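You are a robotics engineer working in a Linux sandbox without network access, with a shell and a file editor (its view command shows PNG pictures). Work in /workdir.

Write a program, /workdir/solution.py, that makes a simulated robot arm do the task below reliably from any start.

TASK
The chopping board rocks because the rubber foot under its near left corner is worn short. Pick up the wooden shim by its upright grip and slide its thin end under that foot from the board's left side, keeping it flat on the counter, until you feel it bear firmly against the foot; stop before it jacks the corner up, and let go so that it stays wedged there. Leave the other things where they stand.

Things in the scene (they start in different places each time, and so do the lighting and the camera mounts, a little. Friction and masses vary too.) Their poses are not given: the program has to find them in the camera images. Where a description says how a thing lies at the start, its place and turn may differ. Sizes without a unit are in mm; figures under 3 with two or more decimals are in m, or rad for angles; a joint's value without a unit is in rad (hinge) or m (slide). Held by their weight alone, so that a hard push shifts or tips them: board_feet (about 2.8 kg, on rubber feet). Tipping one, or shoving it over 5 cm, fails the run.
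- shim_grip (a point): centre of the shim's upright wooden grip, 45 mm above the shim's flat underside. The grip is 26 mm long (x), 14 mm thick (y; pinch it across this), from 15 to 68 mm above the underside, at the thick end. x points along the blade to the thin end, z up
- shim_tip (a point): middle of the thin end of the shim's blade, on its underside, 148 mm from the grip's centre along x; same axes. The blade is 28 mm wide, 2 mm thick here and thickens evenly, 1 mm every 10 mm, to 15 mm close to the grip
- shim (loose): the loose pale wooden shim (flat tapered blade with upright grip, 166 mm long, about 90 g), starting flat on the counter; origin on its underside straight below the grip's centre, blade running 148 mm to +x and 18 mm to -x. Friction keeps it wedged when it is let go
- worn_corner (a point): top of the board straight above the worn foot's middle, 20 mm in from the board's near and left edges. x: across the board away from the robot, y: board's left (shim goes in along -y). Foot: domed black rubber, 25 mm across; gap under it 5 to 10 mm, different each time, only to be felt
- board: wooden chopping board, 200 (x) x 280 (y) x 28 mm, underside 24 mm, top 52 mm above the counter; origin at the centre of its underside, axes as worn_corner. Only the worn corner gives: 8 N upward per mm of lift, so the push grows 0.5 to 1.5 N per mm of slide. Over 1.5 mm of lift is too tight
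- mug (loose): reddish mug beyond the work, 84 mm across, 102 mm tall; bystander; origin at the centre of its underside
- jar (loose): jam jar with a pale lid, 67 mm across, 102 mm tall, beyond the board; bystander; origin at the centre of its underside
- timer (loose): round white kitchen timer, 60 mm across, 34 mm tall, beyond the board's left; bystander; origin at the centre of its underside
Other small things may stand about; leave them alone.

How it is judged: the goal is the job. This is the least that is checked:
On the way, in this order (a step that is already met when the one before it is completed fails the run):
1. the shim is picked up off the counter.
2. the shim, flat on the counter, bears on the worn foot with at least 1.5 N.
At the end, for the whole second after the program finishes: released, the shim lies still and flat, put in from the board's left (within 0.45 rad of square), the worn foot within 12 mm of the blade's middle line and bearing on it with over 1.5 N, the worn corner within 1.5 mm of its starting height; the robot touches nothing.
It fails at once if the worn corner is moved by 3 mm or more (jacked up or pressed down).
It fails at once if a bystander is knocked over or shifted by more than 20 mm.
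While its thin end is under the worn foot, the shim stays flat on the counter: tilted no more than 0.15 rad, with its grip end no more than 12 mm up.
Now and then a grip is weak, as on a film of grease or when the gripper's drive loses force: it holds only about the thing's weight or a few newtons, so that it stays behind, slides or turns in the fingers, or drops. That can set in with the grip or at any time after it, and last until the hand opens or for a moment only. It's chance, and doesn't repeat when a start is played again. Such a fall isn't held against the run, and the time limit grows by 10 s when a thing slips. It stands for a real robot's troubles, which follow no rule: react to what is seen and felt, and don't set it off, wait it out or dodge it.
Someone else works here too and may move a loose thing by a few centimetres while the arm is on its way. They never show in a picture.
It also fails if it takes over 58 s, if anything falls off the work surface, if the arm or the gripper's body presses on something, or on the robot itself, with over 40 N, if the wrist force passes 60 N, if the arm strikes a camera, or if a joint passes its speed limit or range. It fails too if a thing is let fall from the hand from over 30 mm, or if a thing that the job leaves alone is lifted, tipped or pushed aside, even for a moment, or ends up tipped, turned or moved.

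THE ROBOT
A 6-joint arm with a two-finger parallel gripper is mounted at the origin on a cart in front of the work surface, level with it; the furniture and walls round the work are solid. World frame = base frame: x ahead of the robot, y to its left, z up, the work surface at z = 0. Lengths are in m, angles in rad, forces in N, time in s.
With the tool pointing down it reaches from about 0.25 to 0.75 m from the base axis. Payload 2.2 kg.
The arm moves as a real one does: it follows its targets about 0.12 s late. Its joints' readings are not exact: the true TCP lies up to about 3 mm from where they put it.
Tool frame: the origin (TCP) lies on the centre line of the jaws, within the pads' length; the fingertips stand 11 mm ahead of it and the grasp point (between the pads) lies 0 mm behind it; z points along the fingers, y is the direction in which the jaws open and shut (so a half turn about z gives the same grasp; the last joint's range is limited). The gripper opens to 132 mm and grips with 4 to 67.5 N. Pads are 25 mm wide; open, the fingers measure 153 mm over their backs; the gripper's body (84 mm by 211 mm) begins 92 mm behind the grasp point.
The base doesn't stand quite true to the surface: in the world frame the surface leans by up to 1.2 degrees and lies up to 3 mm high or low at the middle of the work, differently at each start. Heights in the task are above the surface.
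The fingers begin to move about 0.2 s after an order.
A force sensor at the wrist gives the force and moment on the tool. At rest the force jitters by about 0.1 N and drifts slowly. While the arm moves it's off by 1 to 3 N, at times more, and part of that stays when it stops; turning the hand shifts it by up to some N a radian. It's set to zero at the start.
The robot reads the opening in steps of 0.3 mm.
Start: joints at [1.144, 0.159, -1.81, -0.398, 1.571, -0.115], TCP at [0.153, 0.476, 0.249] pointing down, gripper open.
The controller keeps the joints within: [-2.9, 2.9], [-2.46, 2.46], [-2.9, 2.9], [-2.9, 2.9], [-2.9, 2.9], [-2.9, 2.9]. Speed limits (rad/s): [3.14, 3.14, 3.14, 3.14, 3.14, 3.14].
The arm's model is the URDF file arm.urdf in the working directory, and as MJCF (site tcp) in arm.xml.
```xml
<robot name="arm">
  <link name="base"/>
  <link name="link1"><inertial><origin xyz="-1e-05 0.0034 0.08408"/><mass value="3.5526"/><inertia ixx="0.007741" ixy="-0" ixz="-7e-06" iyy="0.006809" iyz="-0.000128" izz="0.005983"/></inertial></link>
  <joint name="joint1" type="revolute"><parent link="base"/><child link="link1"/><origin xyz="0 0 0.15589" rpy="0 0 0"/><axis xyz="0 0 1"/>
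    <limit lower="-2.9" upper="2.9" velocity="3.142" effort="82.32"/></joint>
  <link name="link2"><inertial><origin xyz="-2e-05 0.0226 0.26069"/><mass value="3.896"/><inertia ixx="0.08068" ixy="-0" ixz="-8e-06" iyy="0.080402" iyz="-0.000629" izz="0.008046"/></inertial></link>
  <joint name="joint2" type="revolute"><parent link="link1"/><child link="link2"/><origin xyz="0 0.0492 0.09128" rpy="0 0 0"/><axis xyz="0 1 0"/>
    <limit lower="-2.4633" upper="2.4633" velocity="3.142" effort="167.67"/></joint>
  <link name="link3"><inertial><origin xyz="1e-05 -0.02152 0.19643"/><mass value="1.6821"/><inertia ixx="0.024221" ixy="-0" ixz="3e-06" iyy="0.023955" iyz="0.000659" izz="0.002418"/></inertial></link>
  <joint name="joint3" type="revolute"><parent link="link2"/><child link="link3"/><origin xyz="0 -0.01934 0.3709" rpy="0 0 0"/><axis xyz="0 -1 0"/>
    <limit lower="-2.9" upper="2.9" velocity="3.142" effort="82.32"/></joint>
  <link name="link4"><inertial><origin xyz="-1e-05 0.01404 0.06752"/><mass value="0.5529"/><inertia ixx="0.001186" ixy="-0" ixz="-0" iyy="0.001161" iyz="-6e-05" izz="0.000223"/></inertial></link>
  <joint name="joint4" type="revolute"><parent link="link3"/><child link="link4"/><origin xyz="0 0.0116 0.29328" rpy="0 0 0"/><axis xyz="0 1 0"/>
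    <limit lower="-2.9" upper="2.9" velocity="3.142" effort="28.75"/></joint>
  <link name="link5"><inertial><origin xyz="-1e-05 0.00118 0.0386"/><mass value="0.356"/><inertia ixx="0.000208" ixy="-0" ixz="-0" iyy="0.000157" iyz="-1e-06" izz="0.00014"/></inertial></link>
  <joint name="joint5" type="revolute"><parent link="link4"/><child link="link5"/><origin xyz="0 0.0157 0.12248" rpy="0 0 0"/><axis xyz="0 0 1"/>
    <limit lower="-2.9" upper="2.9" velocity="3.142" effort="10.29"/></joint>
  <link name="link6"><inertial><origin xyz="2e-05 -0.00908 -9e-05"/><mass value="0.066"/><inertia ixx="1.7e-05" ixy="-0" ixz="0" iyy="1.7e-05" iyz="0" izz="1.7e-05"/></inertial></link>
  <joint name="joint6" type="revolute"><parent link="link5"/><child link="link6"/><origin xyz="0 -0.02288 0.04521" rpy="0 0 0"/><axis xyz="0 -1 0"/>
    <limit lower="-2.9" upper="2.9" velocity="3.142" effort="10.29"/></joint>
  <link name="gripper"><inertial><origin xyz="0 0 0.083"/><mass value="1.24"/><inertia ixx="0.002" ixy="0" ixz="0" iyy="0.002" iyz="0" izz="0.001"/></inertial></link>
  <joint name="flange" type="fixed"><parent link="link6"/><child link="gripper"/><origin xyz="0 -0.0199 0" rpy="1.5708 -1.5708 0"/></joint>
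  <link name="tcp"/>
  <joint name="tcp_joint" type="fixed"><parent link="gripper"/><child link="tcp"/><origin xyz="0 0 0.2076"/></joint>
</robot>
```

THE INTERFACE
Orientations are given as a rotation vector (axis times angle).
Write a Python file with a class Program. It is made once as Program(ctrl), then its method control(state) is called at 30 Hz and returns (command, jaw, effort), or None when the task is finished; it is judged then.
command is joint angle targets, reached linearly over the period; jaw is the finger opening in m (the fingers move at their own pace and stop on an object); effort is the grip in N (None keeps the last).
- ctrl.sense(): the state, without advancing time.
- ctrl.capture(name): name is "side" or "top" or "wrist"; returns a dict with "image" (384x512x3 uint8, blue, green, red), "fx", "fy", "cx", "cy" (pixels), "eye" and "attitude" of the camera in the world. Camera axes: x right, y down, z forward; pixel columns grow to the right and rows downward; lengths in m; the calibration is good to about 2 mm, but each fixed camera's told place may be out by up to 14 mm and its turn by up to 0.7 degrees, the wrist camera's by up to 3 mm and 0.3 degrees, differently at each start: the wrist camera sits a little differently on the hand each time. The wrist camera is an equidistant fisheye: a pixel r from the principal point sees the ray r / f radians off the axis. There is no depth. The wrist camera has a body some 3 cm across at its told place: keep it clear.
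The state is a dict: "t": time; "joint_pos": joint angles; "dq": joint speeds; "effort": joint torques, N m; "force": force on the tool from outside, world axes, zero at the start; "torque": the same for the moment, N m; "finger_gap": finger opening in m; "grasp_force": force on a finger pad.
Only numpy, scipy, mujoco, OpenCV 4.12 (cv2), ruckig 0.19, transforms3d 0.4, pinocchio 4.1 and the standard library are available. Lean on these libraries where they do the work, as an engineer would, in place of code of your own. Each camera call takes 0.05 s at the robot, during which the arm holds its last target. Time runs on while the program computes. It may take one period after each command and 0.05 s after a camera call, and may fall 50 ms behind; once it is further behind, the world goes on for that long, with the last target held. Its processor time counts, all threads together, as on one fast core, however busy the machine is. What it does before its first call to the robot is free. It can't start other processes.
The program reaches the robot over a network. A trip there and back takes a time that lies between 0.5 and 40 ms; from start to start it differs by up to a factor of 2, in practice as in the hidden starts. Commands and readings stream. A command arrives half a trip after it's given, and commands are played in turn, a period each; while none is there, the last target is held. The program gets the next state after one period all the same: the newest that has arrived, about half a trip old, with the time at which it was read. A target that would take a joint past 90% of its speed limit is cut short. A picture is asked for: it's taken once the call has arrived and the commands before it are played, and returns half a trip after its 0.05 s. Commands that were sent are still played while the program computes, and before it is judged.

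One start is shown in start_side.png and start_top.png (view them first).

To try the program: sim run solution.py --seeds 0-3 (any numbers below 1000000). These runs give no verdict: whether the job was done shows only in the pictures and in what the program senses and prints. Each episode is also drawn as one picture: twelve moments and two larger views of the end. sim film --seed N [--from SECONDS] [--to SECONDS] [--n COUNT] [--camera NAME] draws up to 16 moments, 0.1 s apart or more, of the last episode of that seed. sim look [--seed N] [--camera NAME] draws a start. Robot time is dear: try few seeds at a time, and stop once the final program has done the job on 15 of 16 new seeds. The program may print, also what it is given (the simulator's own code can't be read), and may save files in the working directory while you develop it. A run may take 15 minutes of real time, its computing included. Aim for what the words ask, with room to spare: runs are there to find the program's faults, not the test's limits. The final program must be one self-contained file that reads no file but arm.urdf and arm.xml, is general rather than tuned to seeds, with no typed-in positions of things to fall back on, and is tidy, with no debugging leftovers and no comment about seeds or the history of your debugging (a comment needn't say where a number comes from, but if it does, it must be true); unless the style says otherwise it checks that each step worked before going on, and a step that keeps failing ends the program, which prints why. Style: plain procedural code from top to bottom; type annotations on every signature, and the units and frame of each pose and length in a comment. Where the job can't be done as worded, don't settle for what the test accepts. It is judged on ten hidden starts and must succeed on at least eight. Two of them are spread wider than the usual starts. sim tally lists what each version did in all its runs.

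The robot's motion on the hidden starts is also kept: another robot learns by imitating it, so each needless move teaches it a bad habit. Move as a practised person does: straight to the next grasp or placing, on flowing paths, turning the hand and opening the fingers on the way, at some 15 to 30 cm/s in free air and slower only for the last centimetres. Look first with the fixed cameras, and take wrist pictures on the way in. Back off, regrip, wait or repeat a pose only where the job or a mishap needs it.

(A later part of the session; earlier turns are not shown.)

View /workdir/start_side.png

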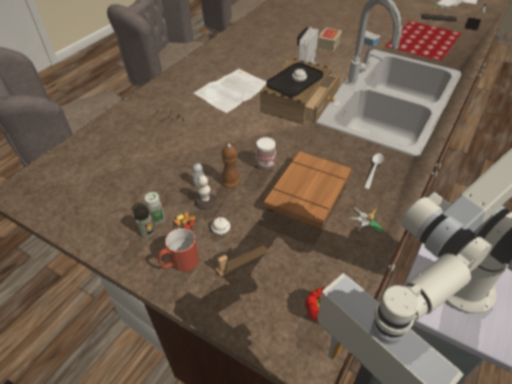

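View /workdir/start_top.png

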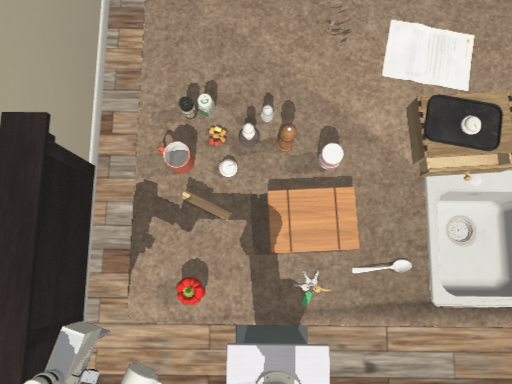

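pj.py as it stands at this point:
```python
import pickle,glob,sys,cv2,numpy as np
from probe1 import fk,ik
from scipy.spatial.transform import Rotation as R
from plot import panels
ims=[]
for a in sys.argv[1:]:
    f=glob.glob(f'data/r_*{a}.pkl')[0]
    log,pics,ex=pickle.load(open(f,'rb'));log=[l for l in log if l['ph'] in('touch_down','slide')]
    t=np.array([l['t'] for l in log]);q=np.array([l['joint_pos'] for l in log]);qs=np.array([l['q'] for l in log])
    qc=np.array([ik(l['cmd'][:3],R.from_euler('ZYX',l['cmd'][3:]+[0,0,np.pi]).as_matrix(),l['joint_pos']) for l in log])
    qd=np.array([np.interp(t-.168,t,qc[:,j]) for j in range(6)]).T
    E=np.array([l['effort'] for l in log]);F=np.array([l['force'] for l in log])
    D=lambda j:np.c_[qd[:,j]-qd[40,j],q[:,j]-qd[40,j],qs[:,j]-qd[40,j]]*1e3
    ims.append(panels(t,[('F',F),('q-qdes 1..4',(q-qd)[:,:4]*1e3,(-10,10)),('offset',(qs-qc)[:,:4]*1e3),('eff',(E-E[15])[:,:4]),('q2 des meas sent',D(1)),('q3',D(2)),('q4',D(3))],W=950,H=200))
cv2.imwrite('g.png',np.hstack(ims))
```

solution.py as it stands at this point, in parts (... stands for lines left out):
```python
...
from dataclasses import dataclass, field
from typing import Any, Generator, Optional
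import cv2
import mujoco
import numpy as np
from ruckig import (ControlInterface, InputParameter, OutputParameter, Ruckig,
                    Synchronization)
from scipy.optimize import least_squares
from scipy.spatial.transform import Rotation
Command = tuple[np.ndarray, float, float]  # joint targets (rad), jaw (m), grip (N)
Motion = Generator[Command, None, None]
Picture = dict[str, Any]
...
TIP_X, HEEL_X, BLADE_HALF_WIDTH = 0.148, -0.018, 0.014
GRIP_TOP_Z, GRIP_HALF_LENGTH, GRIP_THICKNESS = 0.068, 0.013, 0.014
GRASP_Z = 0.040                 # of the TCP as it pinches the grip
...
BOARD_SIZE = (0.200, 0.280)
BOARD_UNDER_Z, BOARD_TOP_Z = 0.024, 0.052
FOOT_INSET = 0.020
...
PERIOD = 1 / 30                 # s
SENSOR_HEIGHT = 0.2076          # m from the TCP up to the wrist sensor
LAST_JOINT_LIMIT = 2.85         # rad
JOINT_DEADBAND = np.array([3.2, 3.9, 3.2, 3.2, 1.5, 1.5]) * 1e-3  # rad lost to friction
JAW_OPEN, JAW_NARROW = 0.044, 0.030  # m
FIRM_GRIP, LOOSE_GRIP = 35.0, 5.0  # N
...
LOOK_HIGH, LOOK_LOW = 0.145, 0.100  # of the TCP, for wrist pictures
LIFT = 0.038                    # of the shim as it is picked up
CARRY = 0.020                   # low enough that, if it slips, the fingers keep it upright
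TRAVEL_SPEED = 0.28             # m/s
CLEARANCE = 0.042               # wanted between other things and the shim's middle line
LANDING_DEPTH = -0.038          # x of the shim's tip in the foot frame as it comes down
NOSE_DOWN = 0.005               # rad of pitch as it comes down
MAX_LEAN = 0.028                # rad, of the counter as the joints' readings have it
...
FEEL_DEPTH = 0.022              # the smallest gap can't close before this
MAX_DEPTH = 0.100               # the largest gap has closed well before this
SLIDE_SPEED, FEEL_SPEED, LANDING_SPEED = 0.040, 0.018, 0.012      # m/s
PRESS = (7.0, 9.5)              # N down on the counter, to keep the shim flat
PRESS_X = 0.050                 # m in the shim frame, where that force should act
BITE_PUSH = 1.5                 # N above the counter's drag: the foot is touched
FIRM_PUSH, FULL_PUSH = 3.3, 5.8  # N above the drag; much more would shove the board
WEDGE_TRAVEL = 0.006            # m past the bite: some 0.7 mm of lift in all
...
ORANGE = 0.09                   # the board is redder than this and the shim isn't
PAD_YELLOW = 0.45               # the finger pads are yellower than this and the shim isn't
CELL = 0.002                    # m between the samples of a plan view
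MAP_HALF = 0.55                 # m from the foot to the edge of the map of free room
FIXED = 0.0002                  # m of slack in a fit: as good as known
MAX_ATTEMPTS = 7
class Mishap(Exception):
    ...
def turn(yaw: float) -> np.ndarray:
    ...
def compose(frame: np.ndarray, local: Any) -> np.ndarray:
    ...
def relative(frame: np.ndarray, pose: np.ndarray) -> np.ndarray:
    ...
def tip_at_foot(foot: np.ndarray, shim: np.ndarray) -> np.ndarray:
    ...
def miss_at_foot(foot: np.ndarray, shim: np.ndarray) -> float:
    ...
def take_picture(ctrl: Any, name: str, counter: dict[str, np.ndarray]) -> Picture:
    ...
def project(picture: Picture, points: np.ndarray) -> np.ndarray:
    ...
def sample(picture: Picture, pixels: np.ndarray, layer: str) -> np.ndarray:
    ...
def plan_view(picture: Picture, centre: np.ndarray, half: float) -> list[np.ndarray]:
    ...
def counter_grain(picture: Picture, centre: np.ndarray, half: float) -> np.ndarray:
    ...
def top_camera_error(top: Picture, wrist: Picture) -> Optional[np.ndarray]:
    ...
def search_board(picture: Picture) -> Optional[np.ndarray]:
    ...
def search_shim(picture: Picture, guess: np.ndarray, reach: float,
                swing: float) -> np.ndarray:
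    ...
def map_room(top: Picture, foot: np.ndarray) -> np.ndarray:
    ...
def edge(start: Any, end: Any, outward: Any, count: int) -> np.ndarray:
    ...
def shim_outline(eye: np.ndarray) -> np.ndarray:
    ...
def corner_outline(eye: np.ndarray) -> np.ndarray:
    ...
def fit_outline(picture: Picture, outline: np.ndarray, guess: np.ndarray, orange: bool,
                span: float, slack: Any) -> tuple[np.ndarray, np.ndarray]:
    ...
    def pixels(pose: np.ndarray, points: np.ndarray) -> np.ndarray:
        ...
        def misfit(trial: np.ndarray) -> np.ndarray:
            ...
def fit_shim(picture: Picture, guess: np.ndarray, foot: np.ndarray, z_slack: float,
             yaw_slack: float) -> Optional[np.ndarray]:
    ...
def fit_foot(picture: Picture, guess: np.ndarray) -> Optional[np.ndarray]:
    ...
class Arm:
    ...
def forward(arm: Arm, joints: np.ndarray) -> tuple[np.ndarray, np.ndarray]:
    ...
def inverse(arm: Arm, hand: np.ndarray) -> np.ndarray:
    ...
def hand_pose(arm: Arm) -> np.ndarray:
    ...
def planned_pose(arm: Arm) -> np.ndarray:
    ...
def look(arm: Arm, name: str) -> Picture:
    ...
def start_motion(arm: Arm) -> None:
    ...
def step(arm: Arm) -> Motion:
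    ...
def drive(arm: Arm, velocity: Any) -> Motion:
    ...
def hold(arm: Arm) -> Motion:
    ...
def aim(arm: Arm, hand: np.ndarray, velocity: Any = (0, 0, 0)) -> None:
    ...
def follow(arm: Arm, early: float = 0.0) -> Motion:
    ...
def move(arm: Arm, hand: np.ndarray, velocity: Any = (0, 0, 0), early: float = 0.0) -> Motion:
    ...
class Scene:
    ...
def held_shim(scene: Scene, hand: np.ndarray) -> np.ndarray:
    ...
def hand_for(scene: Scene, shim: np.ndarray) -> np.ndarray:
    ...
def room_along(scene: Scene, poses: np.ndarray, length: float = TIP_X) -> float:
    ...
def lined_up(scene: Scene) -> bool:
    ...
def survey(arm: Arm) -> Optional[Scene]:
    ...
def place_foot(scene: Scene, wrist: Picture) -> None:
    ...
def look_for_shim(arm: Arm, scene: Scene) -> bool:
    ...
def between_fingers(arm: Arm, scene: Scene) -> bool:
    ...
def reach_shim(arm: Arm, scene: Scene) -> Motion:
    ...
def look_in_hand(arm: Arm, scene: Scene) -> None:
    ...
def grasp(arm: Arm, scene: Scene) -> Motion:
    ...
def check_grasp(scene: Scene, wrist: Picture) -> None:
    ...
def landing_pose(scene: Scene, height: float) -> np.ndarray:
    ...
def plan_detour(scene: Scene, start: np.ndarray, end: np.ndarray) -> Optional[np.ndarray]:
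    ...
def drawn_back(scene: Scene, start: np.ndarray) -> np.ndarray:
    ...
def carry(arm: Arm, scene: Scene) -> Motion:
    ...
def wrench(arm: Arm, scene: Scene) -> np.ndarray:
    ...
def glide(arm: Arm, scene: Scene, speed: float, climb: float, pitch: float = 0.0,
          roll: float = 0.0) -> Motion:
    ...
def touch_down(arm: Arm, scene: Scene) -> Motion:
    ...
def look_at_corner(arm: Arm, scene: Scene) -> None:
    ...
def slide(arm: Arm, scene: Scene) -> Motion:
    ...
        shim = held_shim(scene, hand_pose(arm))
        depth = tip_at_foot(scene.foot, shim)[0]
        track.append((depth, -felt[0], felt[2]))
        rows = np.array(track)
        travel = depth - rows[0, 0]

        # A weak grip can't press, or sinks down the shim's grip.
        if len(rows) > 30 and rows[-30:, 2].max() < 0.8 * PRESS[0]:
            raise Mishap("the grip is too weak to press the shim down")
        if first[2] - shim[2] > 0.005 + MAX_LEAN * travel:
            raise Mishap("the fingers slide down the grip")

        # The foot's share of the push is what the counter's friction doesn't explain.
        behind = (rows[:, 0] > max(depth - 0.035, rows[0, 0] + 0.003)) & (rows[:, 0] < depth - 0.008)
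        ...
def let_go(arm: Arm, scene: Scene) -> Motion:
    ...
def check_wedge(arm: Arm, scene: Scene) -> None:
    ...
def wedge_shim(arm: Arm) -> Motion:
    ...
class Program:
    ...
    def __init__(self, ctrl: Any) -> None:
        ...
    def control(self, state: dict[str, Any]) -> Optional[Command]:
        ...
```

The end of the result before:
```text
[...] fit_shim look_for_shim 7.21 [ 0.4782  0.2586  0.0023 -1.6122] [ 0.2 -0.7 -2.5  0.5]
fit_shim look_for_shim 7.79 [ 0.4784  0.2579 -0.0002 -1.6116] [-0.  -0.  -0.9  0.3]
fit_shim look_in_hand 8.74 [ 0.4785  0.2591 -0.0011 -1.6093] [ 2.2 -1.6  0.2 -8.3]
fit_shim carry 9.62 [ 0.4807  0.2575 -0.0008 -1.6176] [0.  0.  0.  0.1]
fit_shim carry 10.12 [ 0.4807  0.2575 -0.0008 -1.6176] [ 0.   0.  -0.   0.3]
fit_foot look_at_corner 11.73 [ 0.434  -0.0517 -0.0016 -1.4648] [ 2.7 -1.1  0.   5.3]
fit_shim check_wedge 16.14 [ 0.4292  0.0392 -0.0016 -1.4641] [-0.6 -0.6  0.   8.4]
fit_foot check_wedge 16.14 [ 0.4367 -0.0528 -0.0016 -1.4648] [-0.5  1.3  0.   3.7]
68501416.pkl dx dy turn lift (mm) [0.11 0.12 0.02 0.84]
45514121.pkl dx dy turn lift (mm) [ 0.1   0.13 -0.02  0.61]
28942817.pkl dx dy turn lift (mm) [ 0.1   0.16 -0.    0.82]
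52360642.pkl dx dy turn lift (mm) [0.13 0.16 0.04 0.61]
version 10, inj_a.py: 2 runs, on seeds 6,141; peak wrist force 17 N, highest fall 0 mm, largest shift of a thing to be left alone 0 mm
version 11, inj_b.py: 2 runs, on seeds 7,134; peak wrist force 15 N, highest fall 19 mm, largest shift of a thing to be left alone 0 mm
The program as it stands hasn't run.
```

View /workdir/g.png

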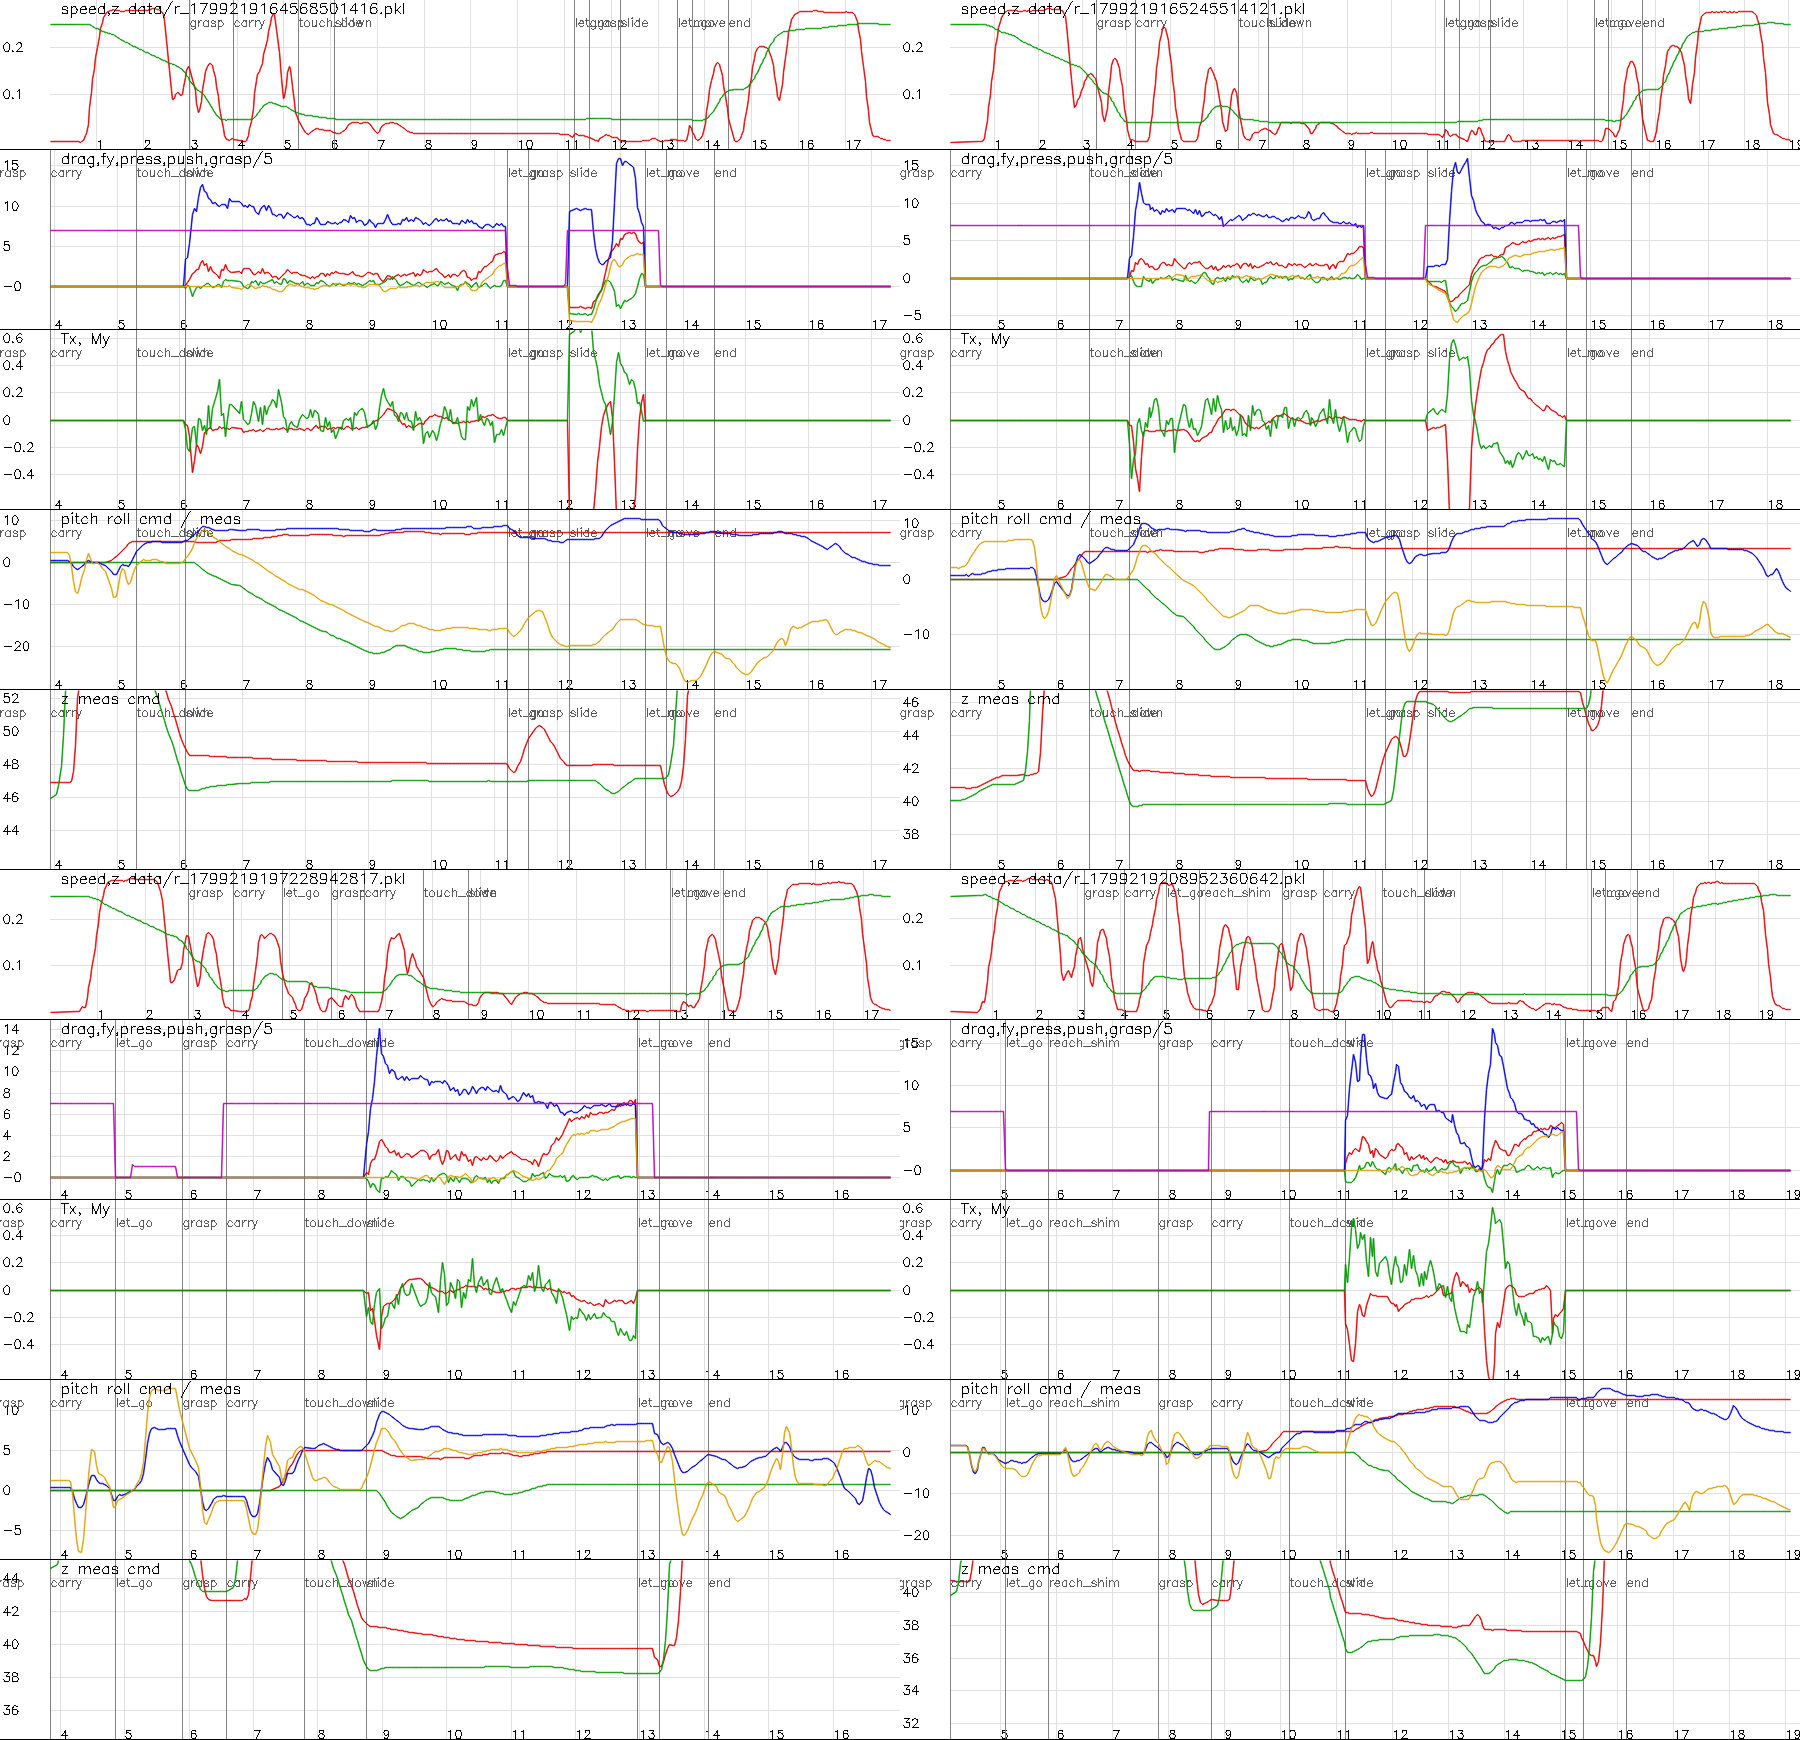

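```bash
cd /workdir; python3 pj.py 52360642 28942817
```

View /workdir/g.png

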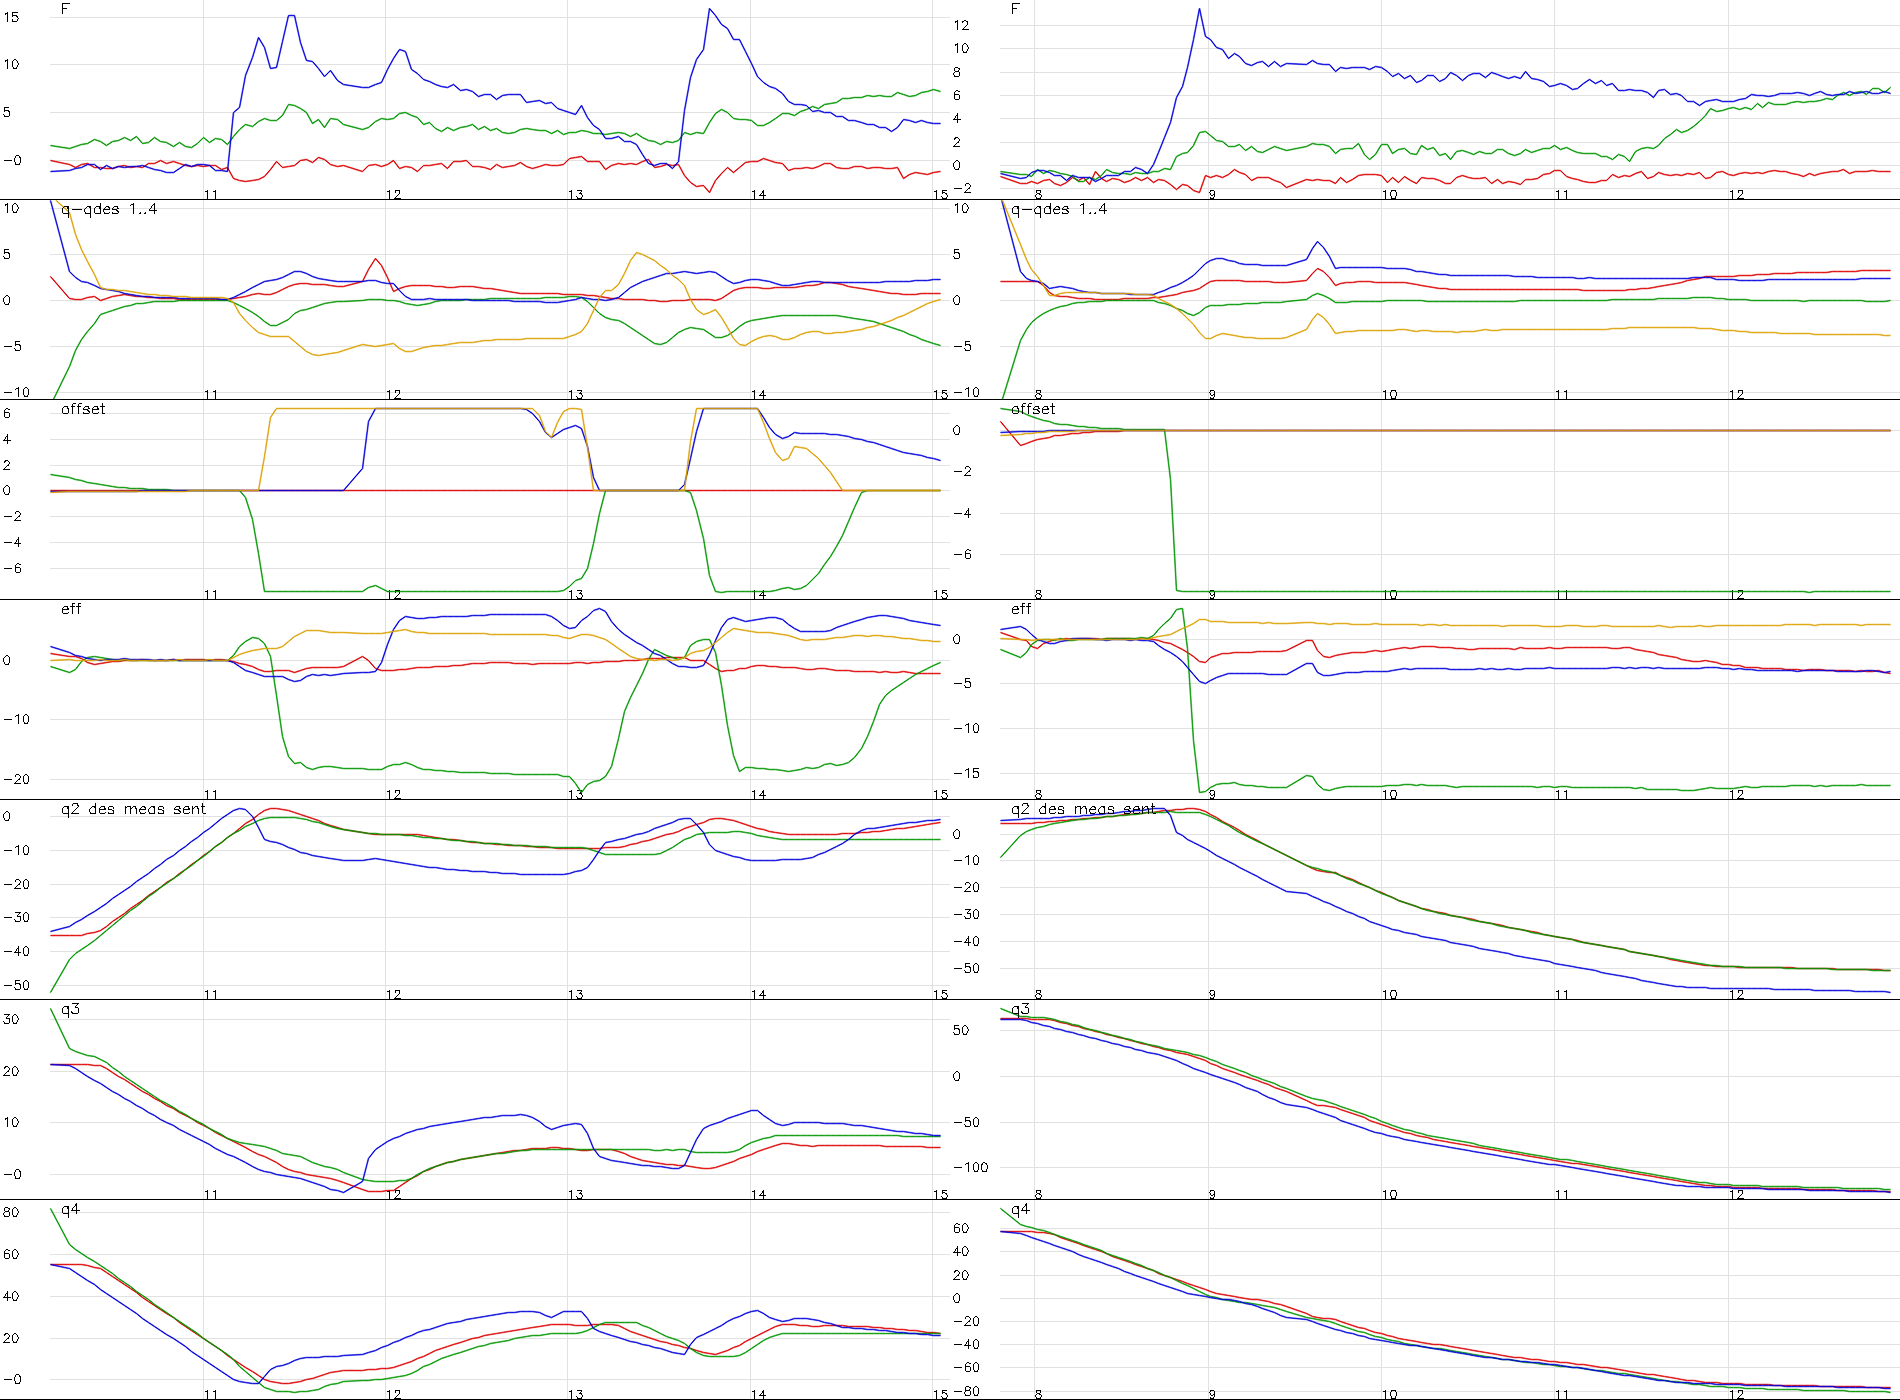

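```bash
cd /workdir; sed -i 's/< 0.8 \* PRESS\[0\]:/< 0.7 * PRESS[0]:/' solution.py; cat solution.py | sed -n '1,75p;315,800p'; awk 'length>100{print FILENAME": "FNR}' solution.py
```

```text
"""Wedge the wooden shim under the chopping board's worn foot.

The top camera finds the board and the shim; the wrist camera refines both on
the way in. The shim is lifted, set down in line with the foot, pressed lightly
flat on the counter and slid in until the push has grown by a few newtons.

Units are m, rad, N and s. The world frame is the robot's base frame, z up.
A *pose* is (x, y, z, yaw) of an upright frame, in the world unless stated:
  shim   origin on the underside below the grip, x towards the thin end;
  foot   origin on the counter below the worn foot, x the way the shim goes in;
  hand   origin at the TCP, x along tool x (the camera's side). Its commanded
         pose has two more entries, pitch and roll about that frame's y and x.
"""

from dataclasses import dataclass, field
from typing import Any, Generator, Optional

import cv2
import mujoco
import numpy as np
from ruckig import (ControlInterface, InputParameter, OutputParameter, Ruckig,
                    Synchronization)
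from scipy.optimize import least_squares
from scipy.spatial.transform import Rotation

Command = tuple[np.ndarray, float, float]  # joint targets (rad), jaw (m), grip (N)
Motion = Generator[Command, None, None]
Picture = dict[str, Any]

# The shim, m in the shim frame.
TIP_X, HEEL_X, BLADE_HALF_WIDTH = 0.148, -0.018, 0.014
GRIP_TOP_Z, GRIP_HALF_LENGTH, GRIP_THICKNESS = 0.068, 0.013, 0.014
GRASP_Z = 0.040                 # of the TCP as it pinches the grip

# The board, m; heights are above the counter.
BOARD_SIZE = (0.200, 0.280)
BOARD_UNDER_Z, BOARD_TOP_Z = 0.024, 0.052
FOOT_INSET = 0.020

# The robot.
PERIOD = 1 / 30                 # s
SENSOR_HEIGHT = 0.2076          # m from the TCP up to the wrist sensor
LAST_JOINT_LIMIT = 2.85         # rad
JOINT_DEADBAND = np.array([3.2, 3.9, 3.2, 3.2, 1.5, 1.5]) * 1e-3  # rad lost to friction
JAW_OPEN, JAW_NARROW = 0.044, 0.030  # m
FIRM_GRIP, LOOSE_GRIP = 35.0, 5.0  # N

# Free motion: heights above the counter and clearances, m.
LOOK_HIGH, LOOK_LOW = 0.145, 0.100  # of the TCP, for wrist pictures
LIFT = 0.038                    # of the shim as it is picked up
CARRY = 0.020                   # low enough that, if it slips, the fingers keep it upright
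TRAVEL_SPEED = 0.28             # m/s
CLEARANCE = 0.042               # wanted between other things and the shim's middle line
LANDING_DEPTH = -0.038          # x of the shim's tip in the foot frame as it comes down
NOSE_DOWN = 0.005               # rad of pitch as it comes down
MAX_LEAN = 0.028                # rad, of the counter as the joints' readings have it

# Sliding. A depth is the x of the shim's tip in the foot frame, m.
FEEL_DEPTH = 0.022              # the smallest gap can't close before this
MAX_DEPTH = 0.100               # the largest gap has closed well before this
SLIDE_SPEED, FEEL_SPEED, LANDING_SPEED = 0.040, 0.018, 0.012      # m/s
PRESS = (7.0, 9.5)              # N down on the counter, to keep the shim flat
PRESS_X = 0.050                 # m in the shim frame, where that force should act
BITE_PUSH = 1.5                 # N above the counter's drag: the foot is touched
FIRM_PUSH, FULL_PUSH = 3.3, 5.8  # N above the drag; much more would shove the board
WEDGE_TRAVEL = 0.006            # m past the bite: some 0.7 mm of lift in all

# Colours, as log ratios less the counter's.
ORANGE = 0.09                   # the board is redder than this and the shim isn't
PAD_YELLOW = 0.45               # the finger pads are yellower than this and the shim isn't

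CELL = 0.002                    # m between the samples of a plan view
MAP_HALF = 0.55                 # m from the foot to the edge of the map of free room
FIXED = 0.0002                  # m of slack in a fit: as good as known
MAX_ATTEMPTS = 7
    at_foot = relative(foot, guess)
    points = at_foot[:3] + outline[:, :3] @ turn(at_foot[3]).T  # m, foot frame
    outline = outline[np.any(points[:, :2] + FOOT_INSET < (-0.010, -0.035), axis=1)]
    if outline[:, 0].max(initial=0) < TIP_X:  # without the tip its length gives no height
        z_slack = FIXED
    if len(outline) < 10:
        return None
    pose, edges = fit_outline(picture, outline, guess, False, 0.014,
                              (0.03, 0.03, z_slack, yaw_slack))
    sides = min(np.sum(edges[:, 1] > 0), np.sum(edges[:, 1] < 0))
    enough = sides >= np.sum(outline[:, 0] > 0.025) // 8 and np.sum(edges[:, 0] != 0) >= 4
    return pose if enough else None


def fit_foot(picture: Picture, guess: np.ndarray) -> Optional[np.ndarray]:
    """World pose of the foot near `guess`, from the board's corner above it."""
    eye = relative(guess, np.append(picture["eye"], 0))
    pose, edges = fit_outline(picture, corner_outline(eye), guess, True, 0.025,
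                              (0.03, 0.03, FIXED, 0.003))
    return pose if np.all(np.sum(edges[:, :2] < 0, axis=0) >= 3) else None


# ------------------------------------------------------------------ the arm

@dataclass
class Arm:
    """The robot's readings and the motion being commanded."""
    ctrl: Any
    model: mujoco.MjModel
    data: mujoco.MjData
    state: dict[str, Any] = field(default_factory=dict)
    ruckig: Ruckig = field(default_factory=lambda: Ruckig(6, PERIOD))
    plan: InputParameter = field(default_factory=lambda: InputParameter(6))
    output: OutputParameter = field(default_factory=lambda: OutputParameter(6))
    joints: np.ndarray = field(default_factory=lambda: np.zeros(6))    # rad, planned
    heading: np.ndarray = field(default_factory=lambda: np.zeros(6))   # -1..1, each joint's way
    absorbed: np.ndarray = field(default_factory=lambda: np.zeros(6))  # heading the servo knows
    counter_colour: dict[str, np.ndarray] = field(default_factory=dict)  # by camera
    pressing: bool = False
    holding: bool = False
    jaw: float = JAW_OPEN      # m
    effort: float = FIRM_GRIP  # N


def forward(arm: Arm, joints: np.ndarray) -> tuple[np.ndarray, np.ndarray]:
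    """The TCP's position (m) and rotation matrix in the world."""
    arm.data.qpos[:] = joints
    mujoco.mj_kinematics(arm.model, arm.data)
    return arm.data.site_xpos[0].copy(), arm.data.site_xmat[0].reshape(3, 3).copy()


def inverse(arm: Arm, hand: np.ndarray) -> np.ndarray:
    """Joint angles for a commanded hand pose (world; m, rad) near the planned ones."""
    wanted = Rotation.from_euler("ZYX", hand[3:] + (0, 0, np.pi)).as_matrix()
    joints, jacobian = arm.joints.copy(), np.zeros((6, 6))
    for _ in range(3):
        position, axes = forward(arm, joints)
        mujoco.mj_comPos(arm.model, arm.data)
        mujoco.mj_jacSite(arm.model, arm.data, jacobian[:3], jacobian[3:], 0)
        twist = Rotation.from_matrix(wanted @ axes.T).as_rotvec()
        joints += np.linalg.solve(jacobian, np.append(hand[:3] - position, twist))
    return joints


def hand_pose(arm: Arm) -> np.ndarray:
    """The hand's measured pose in the world (m, rad)."""
    position, axes = forward(arm, arm.state["joint_pos"])
    return np.append(position, np.arctan2(axes[1, 0], axes[0, 0]))


def planned_pose(arm: Arm) -> np.ndarray:
    """The hand's last commanded pose in the world (m, rad)."""
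    return np.array(arm.plan.current_position[:4])


def look(arm: Arm, name: str) -> Picture:
    """A picture from the named camera."""
    return take_picture(arm.ctrl, name, arm.counter_colour)


def start_motion(arm: Arm) -> None:
    """Start planning from where the arm stands."""
    arm.joints = np.array(arm.state["joint_pos"])
    arm.plan.current_position = [*hand_pose(arm), 0.0, 0.0]
    arm.plan.max_acceleration = [0.8, 0.8, 0.8, 6.0, 1.0, 1.0]
    arm.plan.max_jerk = [5.0, 5.0, 5.0, 40.0, 10.0, 10.0]


def step(arm: Arm) -> Motion:
    """Command one period of the current plan."""
    arm.ruckig.update(arm.plan, arm.output)
    arm.output.pass_to_input(arm.plan)
    joints = inverse(arm, np.array(arm.plan.current_position))
    # A joint that reverses sticks for a few mrad. In free air the servo soon
    # makes that up, but not in contact, so the target leads by the deadband.
    arm.heading = np.clip(arm.heading + (joints - arm.joints) / 0.0007, -1, 1)
    if not arm.pressing:
        arm.absorbed += 0.15 * (arm.heading - arm.absorbed)
    arm.joints = joints
    yield joints + JOINT_DEADBAND * (arm.heading - arm.absorbed), arm.jaw, arm.effort
    if arm.holding and arm.state["finger_gap"] < GRIP_THICKNESS - 0.004:
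        raise Mishap("the shim came out of the fingers")
    if arm.holding and arm.state["grasp_force"] < 0.9 * FIRM_GRIP:
        raise Mishap("the grip has gone weak")


def drive(arm: Arm, velocity: Any) -> Motion:
    """One period at a hand velocity: world x, y, z (m/s), yaw, pitch, roll (rad/s)."""
    arm.plan.control_interface = ControlInterface.Velocity
    arm.plan.per_dof_synchronization = [Synchronization.No] * 6
    arm.plan.target_velocity = list(velocity)
    yield from step(arm)


def hold(arm: Arm) -> Motion:
    """Brake to rest, or stay at rest for one period."""
    yield from drive(arm, np.zeros(6))
    while np.abs(arm.plan.current_velocity).max() > 0.01:
        yield from drive(arm, np.zeros(6))


def aim(arm: Arm, hand: np.ndarray, velocity: Any = (0, 0, 0)) -> None:
    """Plan to pass a hand pose (world; m, rad) at a world `velocity` (m/s).
    Pitch and roll stay as they are; the yaw is kept within the last joint's range."""
    shoulder_offset = 0.057  # m, of the TCP from the first joint's plane
    base_angle = np.arctan2(hand[1], hand[0]) - np.arcsin(shoulder_offset / np.hypot(*hand[:2]))
    yaw = np.clip(hand[3], base_angle - LAST_JOINT_LIMIT, base_angle + LAST_JOINT_LIMIT)
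    way = np.abs(hand[:2] - planned_pose(arm)[:2]) + 1e-6
    speed = TRAVEL_SPEED * way.max() / np.hypot(*way)  # m/s along the longer axis
    arm.plan.max_velocity = [speed, speed, 0.2, 2.0, 0.2, 0.2]  # m/s, rad/s
    arm.plan.control_interface = ControlInterface.Position
    arm.plan.per_dof_synchronization = [Synchronization.Phase] * 6
    arm.plan.target_position = [*hand[:3], yaw, *arm.plan.current_position[4:]]
    arm.plan.target_velocity = [*velocity, 0.0, 0.0, 0.0]


def follow(arm: Arm, early: float = 0.0) -> Motion:
    """Follow the plan until `early` (s) before its end, so that the next blends in."""
    yield from step(arm)
    while arm.output.trajectory.duration - arm.output.time > early:
        yield from step(arm)


def move(arm: Arm, hand: np.ndarray, velocity: Any = (0, 0, 0), early: float = 0.0) -> Motion:
    """Aim at a hand pose (world; m, rad) and follow that plan."""
    aim(arm, hand, velocity)
    yield from follow(arm, early)


# ------------------------------------------------------------------ the job

@dataclass
class Scene:
    """What is known of the shim and the foot."""
    shim: np.ndarray                         # world pose, when last not held
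    foot: np.ndarray                         # world pose
    top_view: Picture
    foot_from_top: np.ndarray                # world pose as the top camera sees it
    room: np.ndarray                         # see map_room
    foot_seen: bool = False                  # refined with the wrist camera
    in_hand: Optional[np.ndarray] = None     # the shim's pose in the hand frame
    grasp_view: Optional[Picture] = None     # wrist picture of the fresh grasp
    tare: Optional[np.ndarray] = None        # wrench with the shim in the air (N, N m)
    sliding: bool = False                    # held down on the counter
    friction: Optional[float] = None         # of the shim on the counter
    bite: Optional[float] = None             # depth (m) at which the foot was felt
    push: float = 0.0                        # N above the counter's drag, at the end


def held_shim(scene: Scene, hand: np.ndarray) -> np.ndarray:
    """World pose of the held shim for a hand pose (world; m, rad)."""
    return compose(hand, scene.in_hand)


def hand_for(scene: Scene, shim: np.ndarray) -> np.ndarray:
    """World pose of the hand that puts the held shim at a pose (world; m, rad)."""
    return compose(shim, relative(scene.in_hand, np.zeros(4)))


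def room_along(scene: Scene, poses: np.ndarray, length: float = TIP_X) -> float:
    """Least distance (m) to another thing from the first `length` (m) of the
    shim's middle line, over rows of shim or hand poses (world; m, rad)."""
    ahead = np.column_stack([np.cos(poses[:, 3]), np.sin(poses[:, 3])])
    points = poses[:, :2] + np.linspace(0, length, 8)[:, None, None] * ahead
    cells = (points - scene.foot[:2] + MAP_HALF) / CELL
    cells = np.clip(cells, 0, len(scene.room) - 1).astype(int)
    return float(scene.room[cells[..., 1], cells[..., 0]].min())


def lined_up(scene: Scene) -> bool:
    """Whether the shim already lies on its way under the foot."""
    depth, _, _, yaw = tip_at_foot(scene.foot, scene.shim)
    return (depth > LANDING_DEPTH - 0.015 and abs(yaw) < 0.1
            and miss_at_foot(scene.foot, scene.shim) < 0.007)


def survey(arm: Arm) -> Optional[Scene]:
    """Find the board, and the shim to its left, with the top camera."""
    picture = look(arm, "top")
    foot = search_board(picture)
    if foot is None:
        return None
    beside = compose(foot, (-0.27, 0.03, 0, 0))  # m: middle of the area searched
    shim = search_shim(picture, beside, 0.2, 1.3)
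    return Scene(shim, foot.copy(), picture, foot, map_room(picture, foot))


def place_foot(scene: Scene, wrist: Picture) -> None:
    """Take the top camera's error out of the foot's pose, until the wrist sees the corner."""
    error = None if scene.foot_seen else top_camera_error(scene.top_view, wrist)
    if error is not None:
        scene.foot[:2] = scene.foot_from_top[:2] - error


def look_for_shim(arm: Arm, scene: Scene) -> bool:
    """Update the shim's pose from a wrist picture; it may have been moved."""
    picture = look(arm, "wrist")
    place_foot(scene, picture)
    guided = lined_up(scene) and tip_at_foot(scene.foot, scene.shim)[0] > 0
    rough = search_shim(picture, scene.shim, 0.06, 0.0 if guided else 0.5)
    shim = fit_shim(picture, rough, scene.foot, 0.003, 0.1)
    if shim is not None:
        scene.shim = shim
    return shim is not None


def between_fingers(arm: Arm, scene: Scene) -> bool:
    """Whether the open hand can go straight to the grasp."""
    offset = relative(planned_pose(arm), scene.shim)
    return bool(np.all(np.abs(offset[[0, 1, 3]]) < (0.04, 0.012, 0.2)))


def reach_shim(arm: Arm, scene: Scene) -> Motion:
    """Come down over the shim, taking wrist pictures on the way."""
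    if planned_pose(arm)[2] < LOOK_HIGH - 0.01:
        if look_for_shim(arm, scene) and between_fingers(arm, scene):
            return
        rise = planned_pose(arm)
        rise[2] = scene.shim[2] + LOOK_HIGH
        yield from move(arm, rise, early=0.25)
        yield from move(arm, compose(scene.shim, (0, 0, LOOK_HIGH, 0)))
    else:
        yield from move(arm, compose(scene.shim, (0, 0, LOOK_HIGH, 0)), (0, 0, -0.1), early=0.25)
    if not look_for_shim(arm, scene):
        yield from move(arm, compose(scene.shim, (0, 0, LOOK_HIGH + 0.08, 0)))
        picture = look(arm, "wrist")
        scene.shim = search_shim(picture, scene.shim, 0.15, 1.2)
        raise Mishap("the shim isn't where it was expected")
    expected = scene.shim
    room = room_along(scene, np.array([expected]), 0.0)
    arm.jaw = np.clip(2 * (room - 0.018), JAW_NARROW, JAW_OPEN)  # keep the fingers' backs clear
    yield from move(arm, compose(expected, (0, 0, LOOK_LOW, 0)), (0, 0, -0.12), early=PERIOD)
    if not look_for_shim(arm, scene):
        raise Mishap("lost sight of the shim")
    if np.hypot(*(scene.shim - expected)[:2]) > 0.006:  # moved: get over it before going down
        yield from move(arm, compose(scene.shim, (0, 0, LOOK_LOW - 0.01, 0)), early=0.15)


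def look_in_hand(arm: Arm, scene: Scene) -> None:
    """See how the shim, lying on the counter, sits in the fingers of the resting hand."""
    scene.grasp_view = look(arm, "wrist")
    hand = hand_pose(arm)
    place_foot(scene, scene.grasp_view)
    guess = np.array([*hand[:2], scene.shim[2], hand[3]])
    shim = fit_shim(scene.grasp_view, guess, scene.foot, 0.003, 0.01)
    if shim is None or np.hypot(*(shim - guess)[:2]) > 0.008:
        raise Mishap("the shim doesn't sit in the fingers")
    scene.shim, scene.in_hand, arm.holding = shim, relative(hand, shim), True


def grasp(arm: Arm, scene: Scene) -> Motion:
    """Pinch the shim's grip."""
    yield from move(arm, compose(scene.shim, (0, 0, GRASP_Z, 0)), early=0.15)
    arm.jaw, arm.effort = 0.0, FIRM_GRIP
    yield from follow(arm)
    for _ in range(round(1.0 / PERIOD)):
        yield from hold(arm)
        if arm.state["finger_gap"] < GRIP_THICKNESS + 0.001:
            break
    yield from hold(arm)
    if abs(arm.state["finger_gap"] - GRIP_THICKNESS) > 0.002:
        raise Mishap("the fingers didn't close on the grip")
    look_in_hand(arm, scene)


def check_grasp(scene: Scene, wrist: Picture) -> None:
    """In a wrist picture the shim must look as it did when the fingers closed."""
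    as_then = dict(wrist, eye=scene.grasp_view["eye"], axes=scene.grasp_view["axes"])
    shim = fit_shim(as_then, scene.shim, scene.foot, 0.01, 0.1)
    if shim is None or np.linalg.norm((shim - scene.shim)[:3]) > 0.003:
        raise Mishap("the shim slipped in the fingers")


def landing_pose(scene: Scene, height: float) -> np.ndarray:
    """World pose of the hand that holds the shim in line with the foot, short of
    the board, `height` (m) above the level at which it was grasped."""
    shim = compose(scene.foot, (LANDING_DEPTH - TIP_X, 0, 0, 0))
    shim[2] = scene.shim[2] + height
    return hand_for(scene, shim)


def plan_detour(scene: Scene, start: np.ndarray, end: np.ndarray) -> Optional[np.ndarray]:
    """A hand pose to pass between the hand poses `start` and `end` (world; m, rad),
    so that the shim keeps clear of other things; None if the straight way does."""
    wanted = min(CLEARANCE, room_along(scene, np.array([start, end])) - 0.004)
    if room_along(scene, np.linspace(start, end, 24)) >= wanted:
        return None
    back, side = relative(end, start)[:2]
    options = []  # none goes nearer the board than `end`
    for x in np.linspace(min(back, 0) - 0.04, 0, 6):
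        for y in np.linspace(min(side, 0) - 0.08, max(side, 0) + 0.08, 10):
            via = compose(end, (x, y, 0, 0))
            room = room_along(scene, np.vstack([np.linspace(start, via, 16),
                                                np.linspace(via, end, 16)]))
            length = np.hypot(*(via - start)[:2]) + np.hypot(x, y)
            options.append((length + 10 * max(wanted - room, 0), via))
    return min(options, key=lambda option: option[0])[1]


def drawn_back(scene: Scene, start: np.ndarray) -> np.ndarray:
    """World pose of the hand once it has slid the shim's tip clear of the board
    from the hand pose `start`; between the feet it may veer away from other things."""
    depth, side, _, yaw = tip_at_foot(scene.foot, scene.shim)
    straight = compose(start, ((LANDING_DEPTH - depth) / np.cos(yaw), 0, 0.001, 0))
    far_foot = BOARD_SIZE[0] - 2 * FOOT_INSET  # m; these are all y in the foot frame
    if not 0.02 < side < far_foot:
        return straight
    low, high = min(side, 0.035), max(side, far_foot - 0.035)
    left = np.append(turn(scene.foot[3])[:, 1], 0)
    ends = [straight + left * (np.clip(side + veer, low, high) - side)
            for veer in (0, -0.02, 0.02, -0.04, 0.04, -0.06, 0.06)]
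    return max(ends, key=lambda end: min(
        room_along(scene, np.linspace(start, end, 9)[5:]), CLEARANCE))


def carry(arm: Arm, scene: Scene) -> Motion:
    """Lift the shim and bring it just above the counter, in line with the foot."""
    if tip_at_foot(scene.foot, scene.shim)[0] > LANDING_DEPTH + 0.004:
        yield from move(arm, drawn_back(scene, planned_pose(arm)))
        for _ in range(5):  # the arm follows late
            yield from hold(arm)
        look_in_hand(arm, scene)
    scene.bite = None
    start, end = planned_pose(arm), landing_pose(scene, CARRY)
    detour = plan_detour(scene, start, end)

    # Straight up until clear of the counter, then across while still rising.
    aim(arm, start + (0, 0, LIFT, 0))
    for _ in range(5):
        yield from step(arm)
    aim(arm, (end if detour is None else detour) + (0, 0, LIFT - CARRY, 0))
    arm.plan.per_dof_synchronization = [
        Synchronization.No if axis == 2 else Synchronization.Phase for axis in range(6)]
    while planned_pose(arm)[2] < arm.plan.target_position[2] - 0.002:
        yield from step(arm)
    if detour is not None:
        yield from move(arm, detour, early=0.25)
    yield from move(arm, end, early=0.35)
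    picture = look(arm, "wrist")
    check_grasp(scene, picture)
    place_foot(scene, picture)

    distance = np.hypot(*(landing_pose(scene, 0) - start)[:2])
    aim(arm, landing_pose(scene, MAX_LEAN * distance + 0.005), (0, 0, -LANDING_SPEED))
    arm.plan.target_position = np.add(arm.plan.target_position, (0, 0, 0, 0, NOSE_DOWN, 0))
    yield from follow(arm)
    check_grasp(scene, look(arm, "wrist"))


def wrench(arm: Arm, scene: Scene) -> np.ndarray:
    """Force (N) and moment about the sensor (N m) on the tool, in the foot's axes."""
    axes = turn(scene.foot[3])
    return np.append(arm.state["force"] @ axes, arm.state["torque"] @ axes)


def glide(arm: Arm, scene: Scene, speed: float, climb: float, pitch: float = 0.0,
          roll: float = 0.0) -> Motion:
    """One period along the line to the foot at `speed`, rising at `climb` (m/s)
    and tilting (rad/s) about the point of the underside that is pressed."""
    miss = relative(held_shim(scene, planned_pose(arm)), scene.foot)[1]
    velocity = np.array([speed, np.clip(4 * miss, -speed / 2, speed / 2), climb])
    velocity += np.cross((roll, pitch, 0), (-PRESS_X, 0, GRASP_Z))
    yield from drive(arm, [*(turn(scene.foot[3]) @ velocity), 0.0, pitch, roll])


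def touch_down(arm: Arm, scene: Scene) -> Motion:
    """Lower the shim until the counter is felt; the readings in the air give the tare."""
    readings = []
    while len(readings) < 5 or wrench(arm, scene)[2] < np.median(readings, axis=0)[2] + 2:
        readings.append(wrench(arm, scene))
        shim = held_shim(scene, hand_pose(arm))
        if shim[2] < scene.shim[2] - 0.009:
            raise Mishap("the counter isn't felt through the grip")
        clear = tip_at_foot(scene.foot, shim)[0] < -FOOT_INSET
        yield from glide(arm, scene, 0.02 * clear, -LANDING_SPEED)
    scene.tare = np.median(readings[-12:-1], axis=0)
    scene.foot[2] = held_shim(scene, hand_pose(arm))[2]


def look_at_corner(arm: Arm, scene: Scene) -> None:
    """Refine the foot's pose once the board's corner has come into the wrist's view."""
    foot = fit_foot(look(arm, "wrist"), scene.foot)
    if foot is not None:
        scene.foot[:2], scene.foot_seen = foot[:2], True


def slide(arm: Arm, scene: Scene) -> Motion:
    """Slide the shim in, flat on the counter, until it bears firmly on the foot."""
    scene.sliding = True
    first = held_shim(scene, hand_pose(arm))
    next_look = -0.004  # depth, m
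    track = []          # rows of depth (m), drag (N), press (N)
    for _ in range(round(12.0 / PERIOD)):
        felt = wrench(arm, scene) - scene.tare
        arm.pressing = np.linalg.norm(felt[:3]) > 2
        shim = held_shim(scene, hand_pose(arm))
        depth = tip_at_foot(scene.foot, shim)[0]
        track.append((depth, -felt[0], felt[2]))
        rows = np.array(track)
        travel = depth - rows[0, 0]

        # A weak grip can't press, or sinks down the shim's grip.
        if len(rows) > 30 and rows[-30:, 2].max() < 0.7 * PRESS[0]:
            raise Mishap("the grip is too weak to press the shim down")
        if first[2] - shim[2] > 0.005 + MAX_LEAN * travel:
            raise Mishap("the fingers slide down the grip")

        # The foot's share of the push is what the counter's friction doesn't explain.
        behind = (rows[:, 0] > max(depth - 0.035, rows[0, 0] + 0.003)) & (rows[:, 0] < depth - 0.008)
        if scene.bite is None and behind.sum() >= 10:
            scene.friction = rows[behind, 1].sum() / rows[behind, 2].sum()
        _, drag, press = rows[-3:].mean(axis=0)
        push = 0.0 if scene.friction is None else drag - scene.friction * press
        if scene.bite is None and push > BITE_PUSH and depth > FEEL_DEPTH:
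            scene.bite = depth
        past = 0.0 if scene.bite is None else depth - scene.bite
        if scene.bite is not None:
            if push > FULL_PUSH or (past > WEDGE_TRAVEL and push > FIRM_PUSH):
                scene.push = push
                return
            if travel > 0.003 and (push < BITE_PUSH / 2 or past > 2 * WEDGE_TRAVEL):
                scene.bite = None  # that wasn't the foot
        if depth > MAX_DEPTH:
            raise Mishap("the foot isn't felt")
        if drag > 20 or (depth <= FEEL_DEPTH and push > FULL_PUSH):
            raise Mishap("the shim is caught on something")

        if not scene.foot_seen and depth > next_look:
            if depth > FEEL_DEPTH:
                raise Mishap("the board's corner isn't seen")
            look_at_corner(arm, scene)
            next_look = depth + 0.008

        # Yield to the counter in height, pitch and roll, so that the shim lies flat.
        surplus = felt[2] - np.clip(felt[2], *PRESS)
        climb = min(surplus * (0.0005 if surplus > 0 else 0.0008), 0.006)
        pitch = roll = 0.0
        if scene.bite is None:
            speed = np.interp(depth, (FEEL_DEPTH - 0.012, FEEL_DEPTH), (SLIDE_SPEED, FEEL_SPEED))
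            if travel > 0.002:  # once it slides, friction has no sideways part
                pitch = 0.02 * (felt[4] + (SENSOR_HEIGHT + GRASP_Z) * felt[0] + PRESS_X * felt[2])
                roll = np.clip(0.12 * felt[3], -0.012, 0.012)
        else:
            left = min(1 - push / FULL_PUSH, 1 - past / WEDGE_TRAVEL)
            speed = FEEL_SPEED * np.clip(0.6 * left, 0.16, 1)
        speed *= np.clip(press / (PRESS[0] / 2), 0, 1)  # only go in while pressed flat
        yield from glide(arm, scene, speed, climb, pitch, roll)
    raise Mishap("the shim doesn't go in")


def let_go(arm: Arm, scene: Scene) -> Motion:
    """Open the fingers; a shim that may be in the air is first put back down."""
    if arm.holding:
        arm.holding = False
        level = scene.foot[2] if scene.sliding else scene.shim[2]  # m, the counter's height
        if not scene.sliding:
            yield from hold(arm)
            hand = planned_pose(arm)
            drop = held_shim(scene, hand)[2] - level
            if drop > 0.002 and arm.state["finger_gap"] > GRIP_THICKNESS - 0.004:
                arm.effort = LOOSE_GRIP  # lets a slipped shim settle in the fingers
                yield from move(arm, hand - (0, 0, drop, 0))
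        scene.shim = held_shim(scene, hand_pose(arm))
        scene.shim[2] = level
    arm.jaw = JAW_OPEN
    for _ in range(round(1.0 / PERIOD)):
solution.py: 743
```

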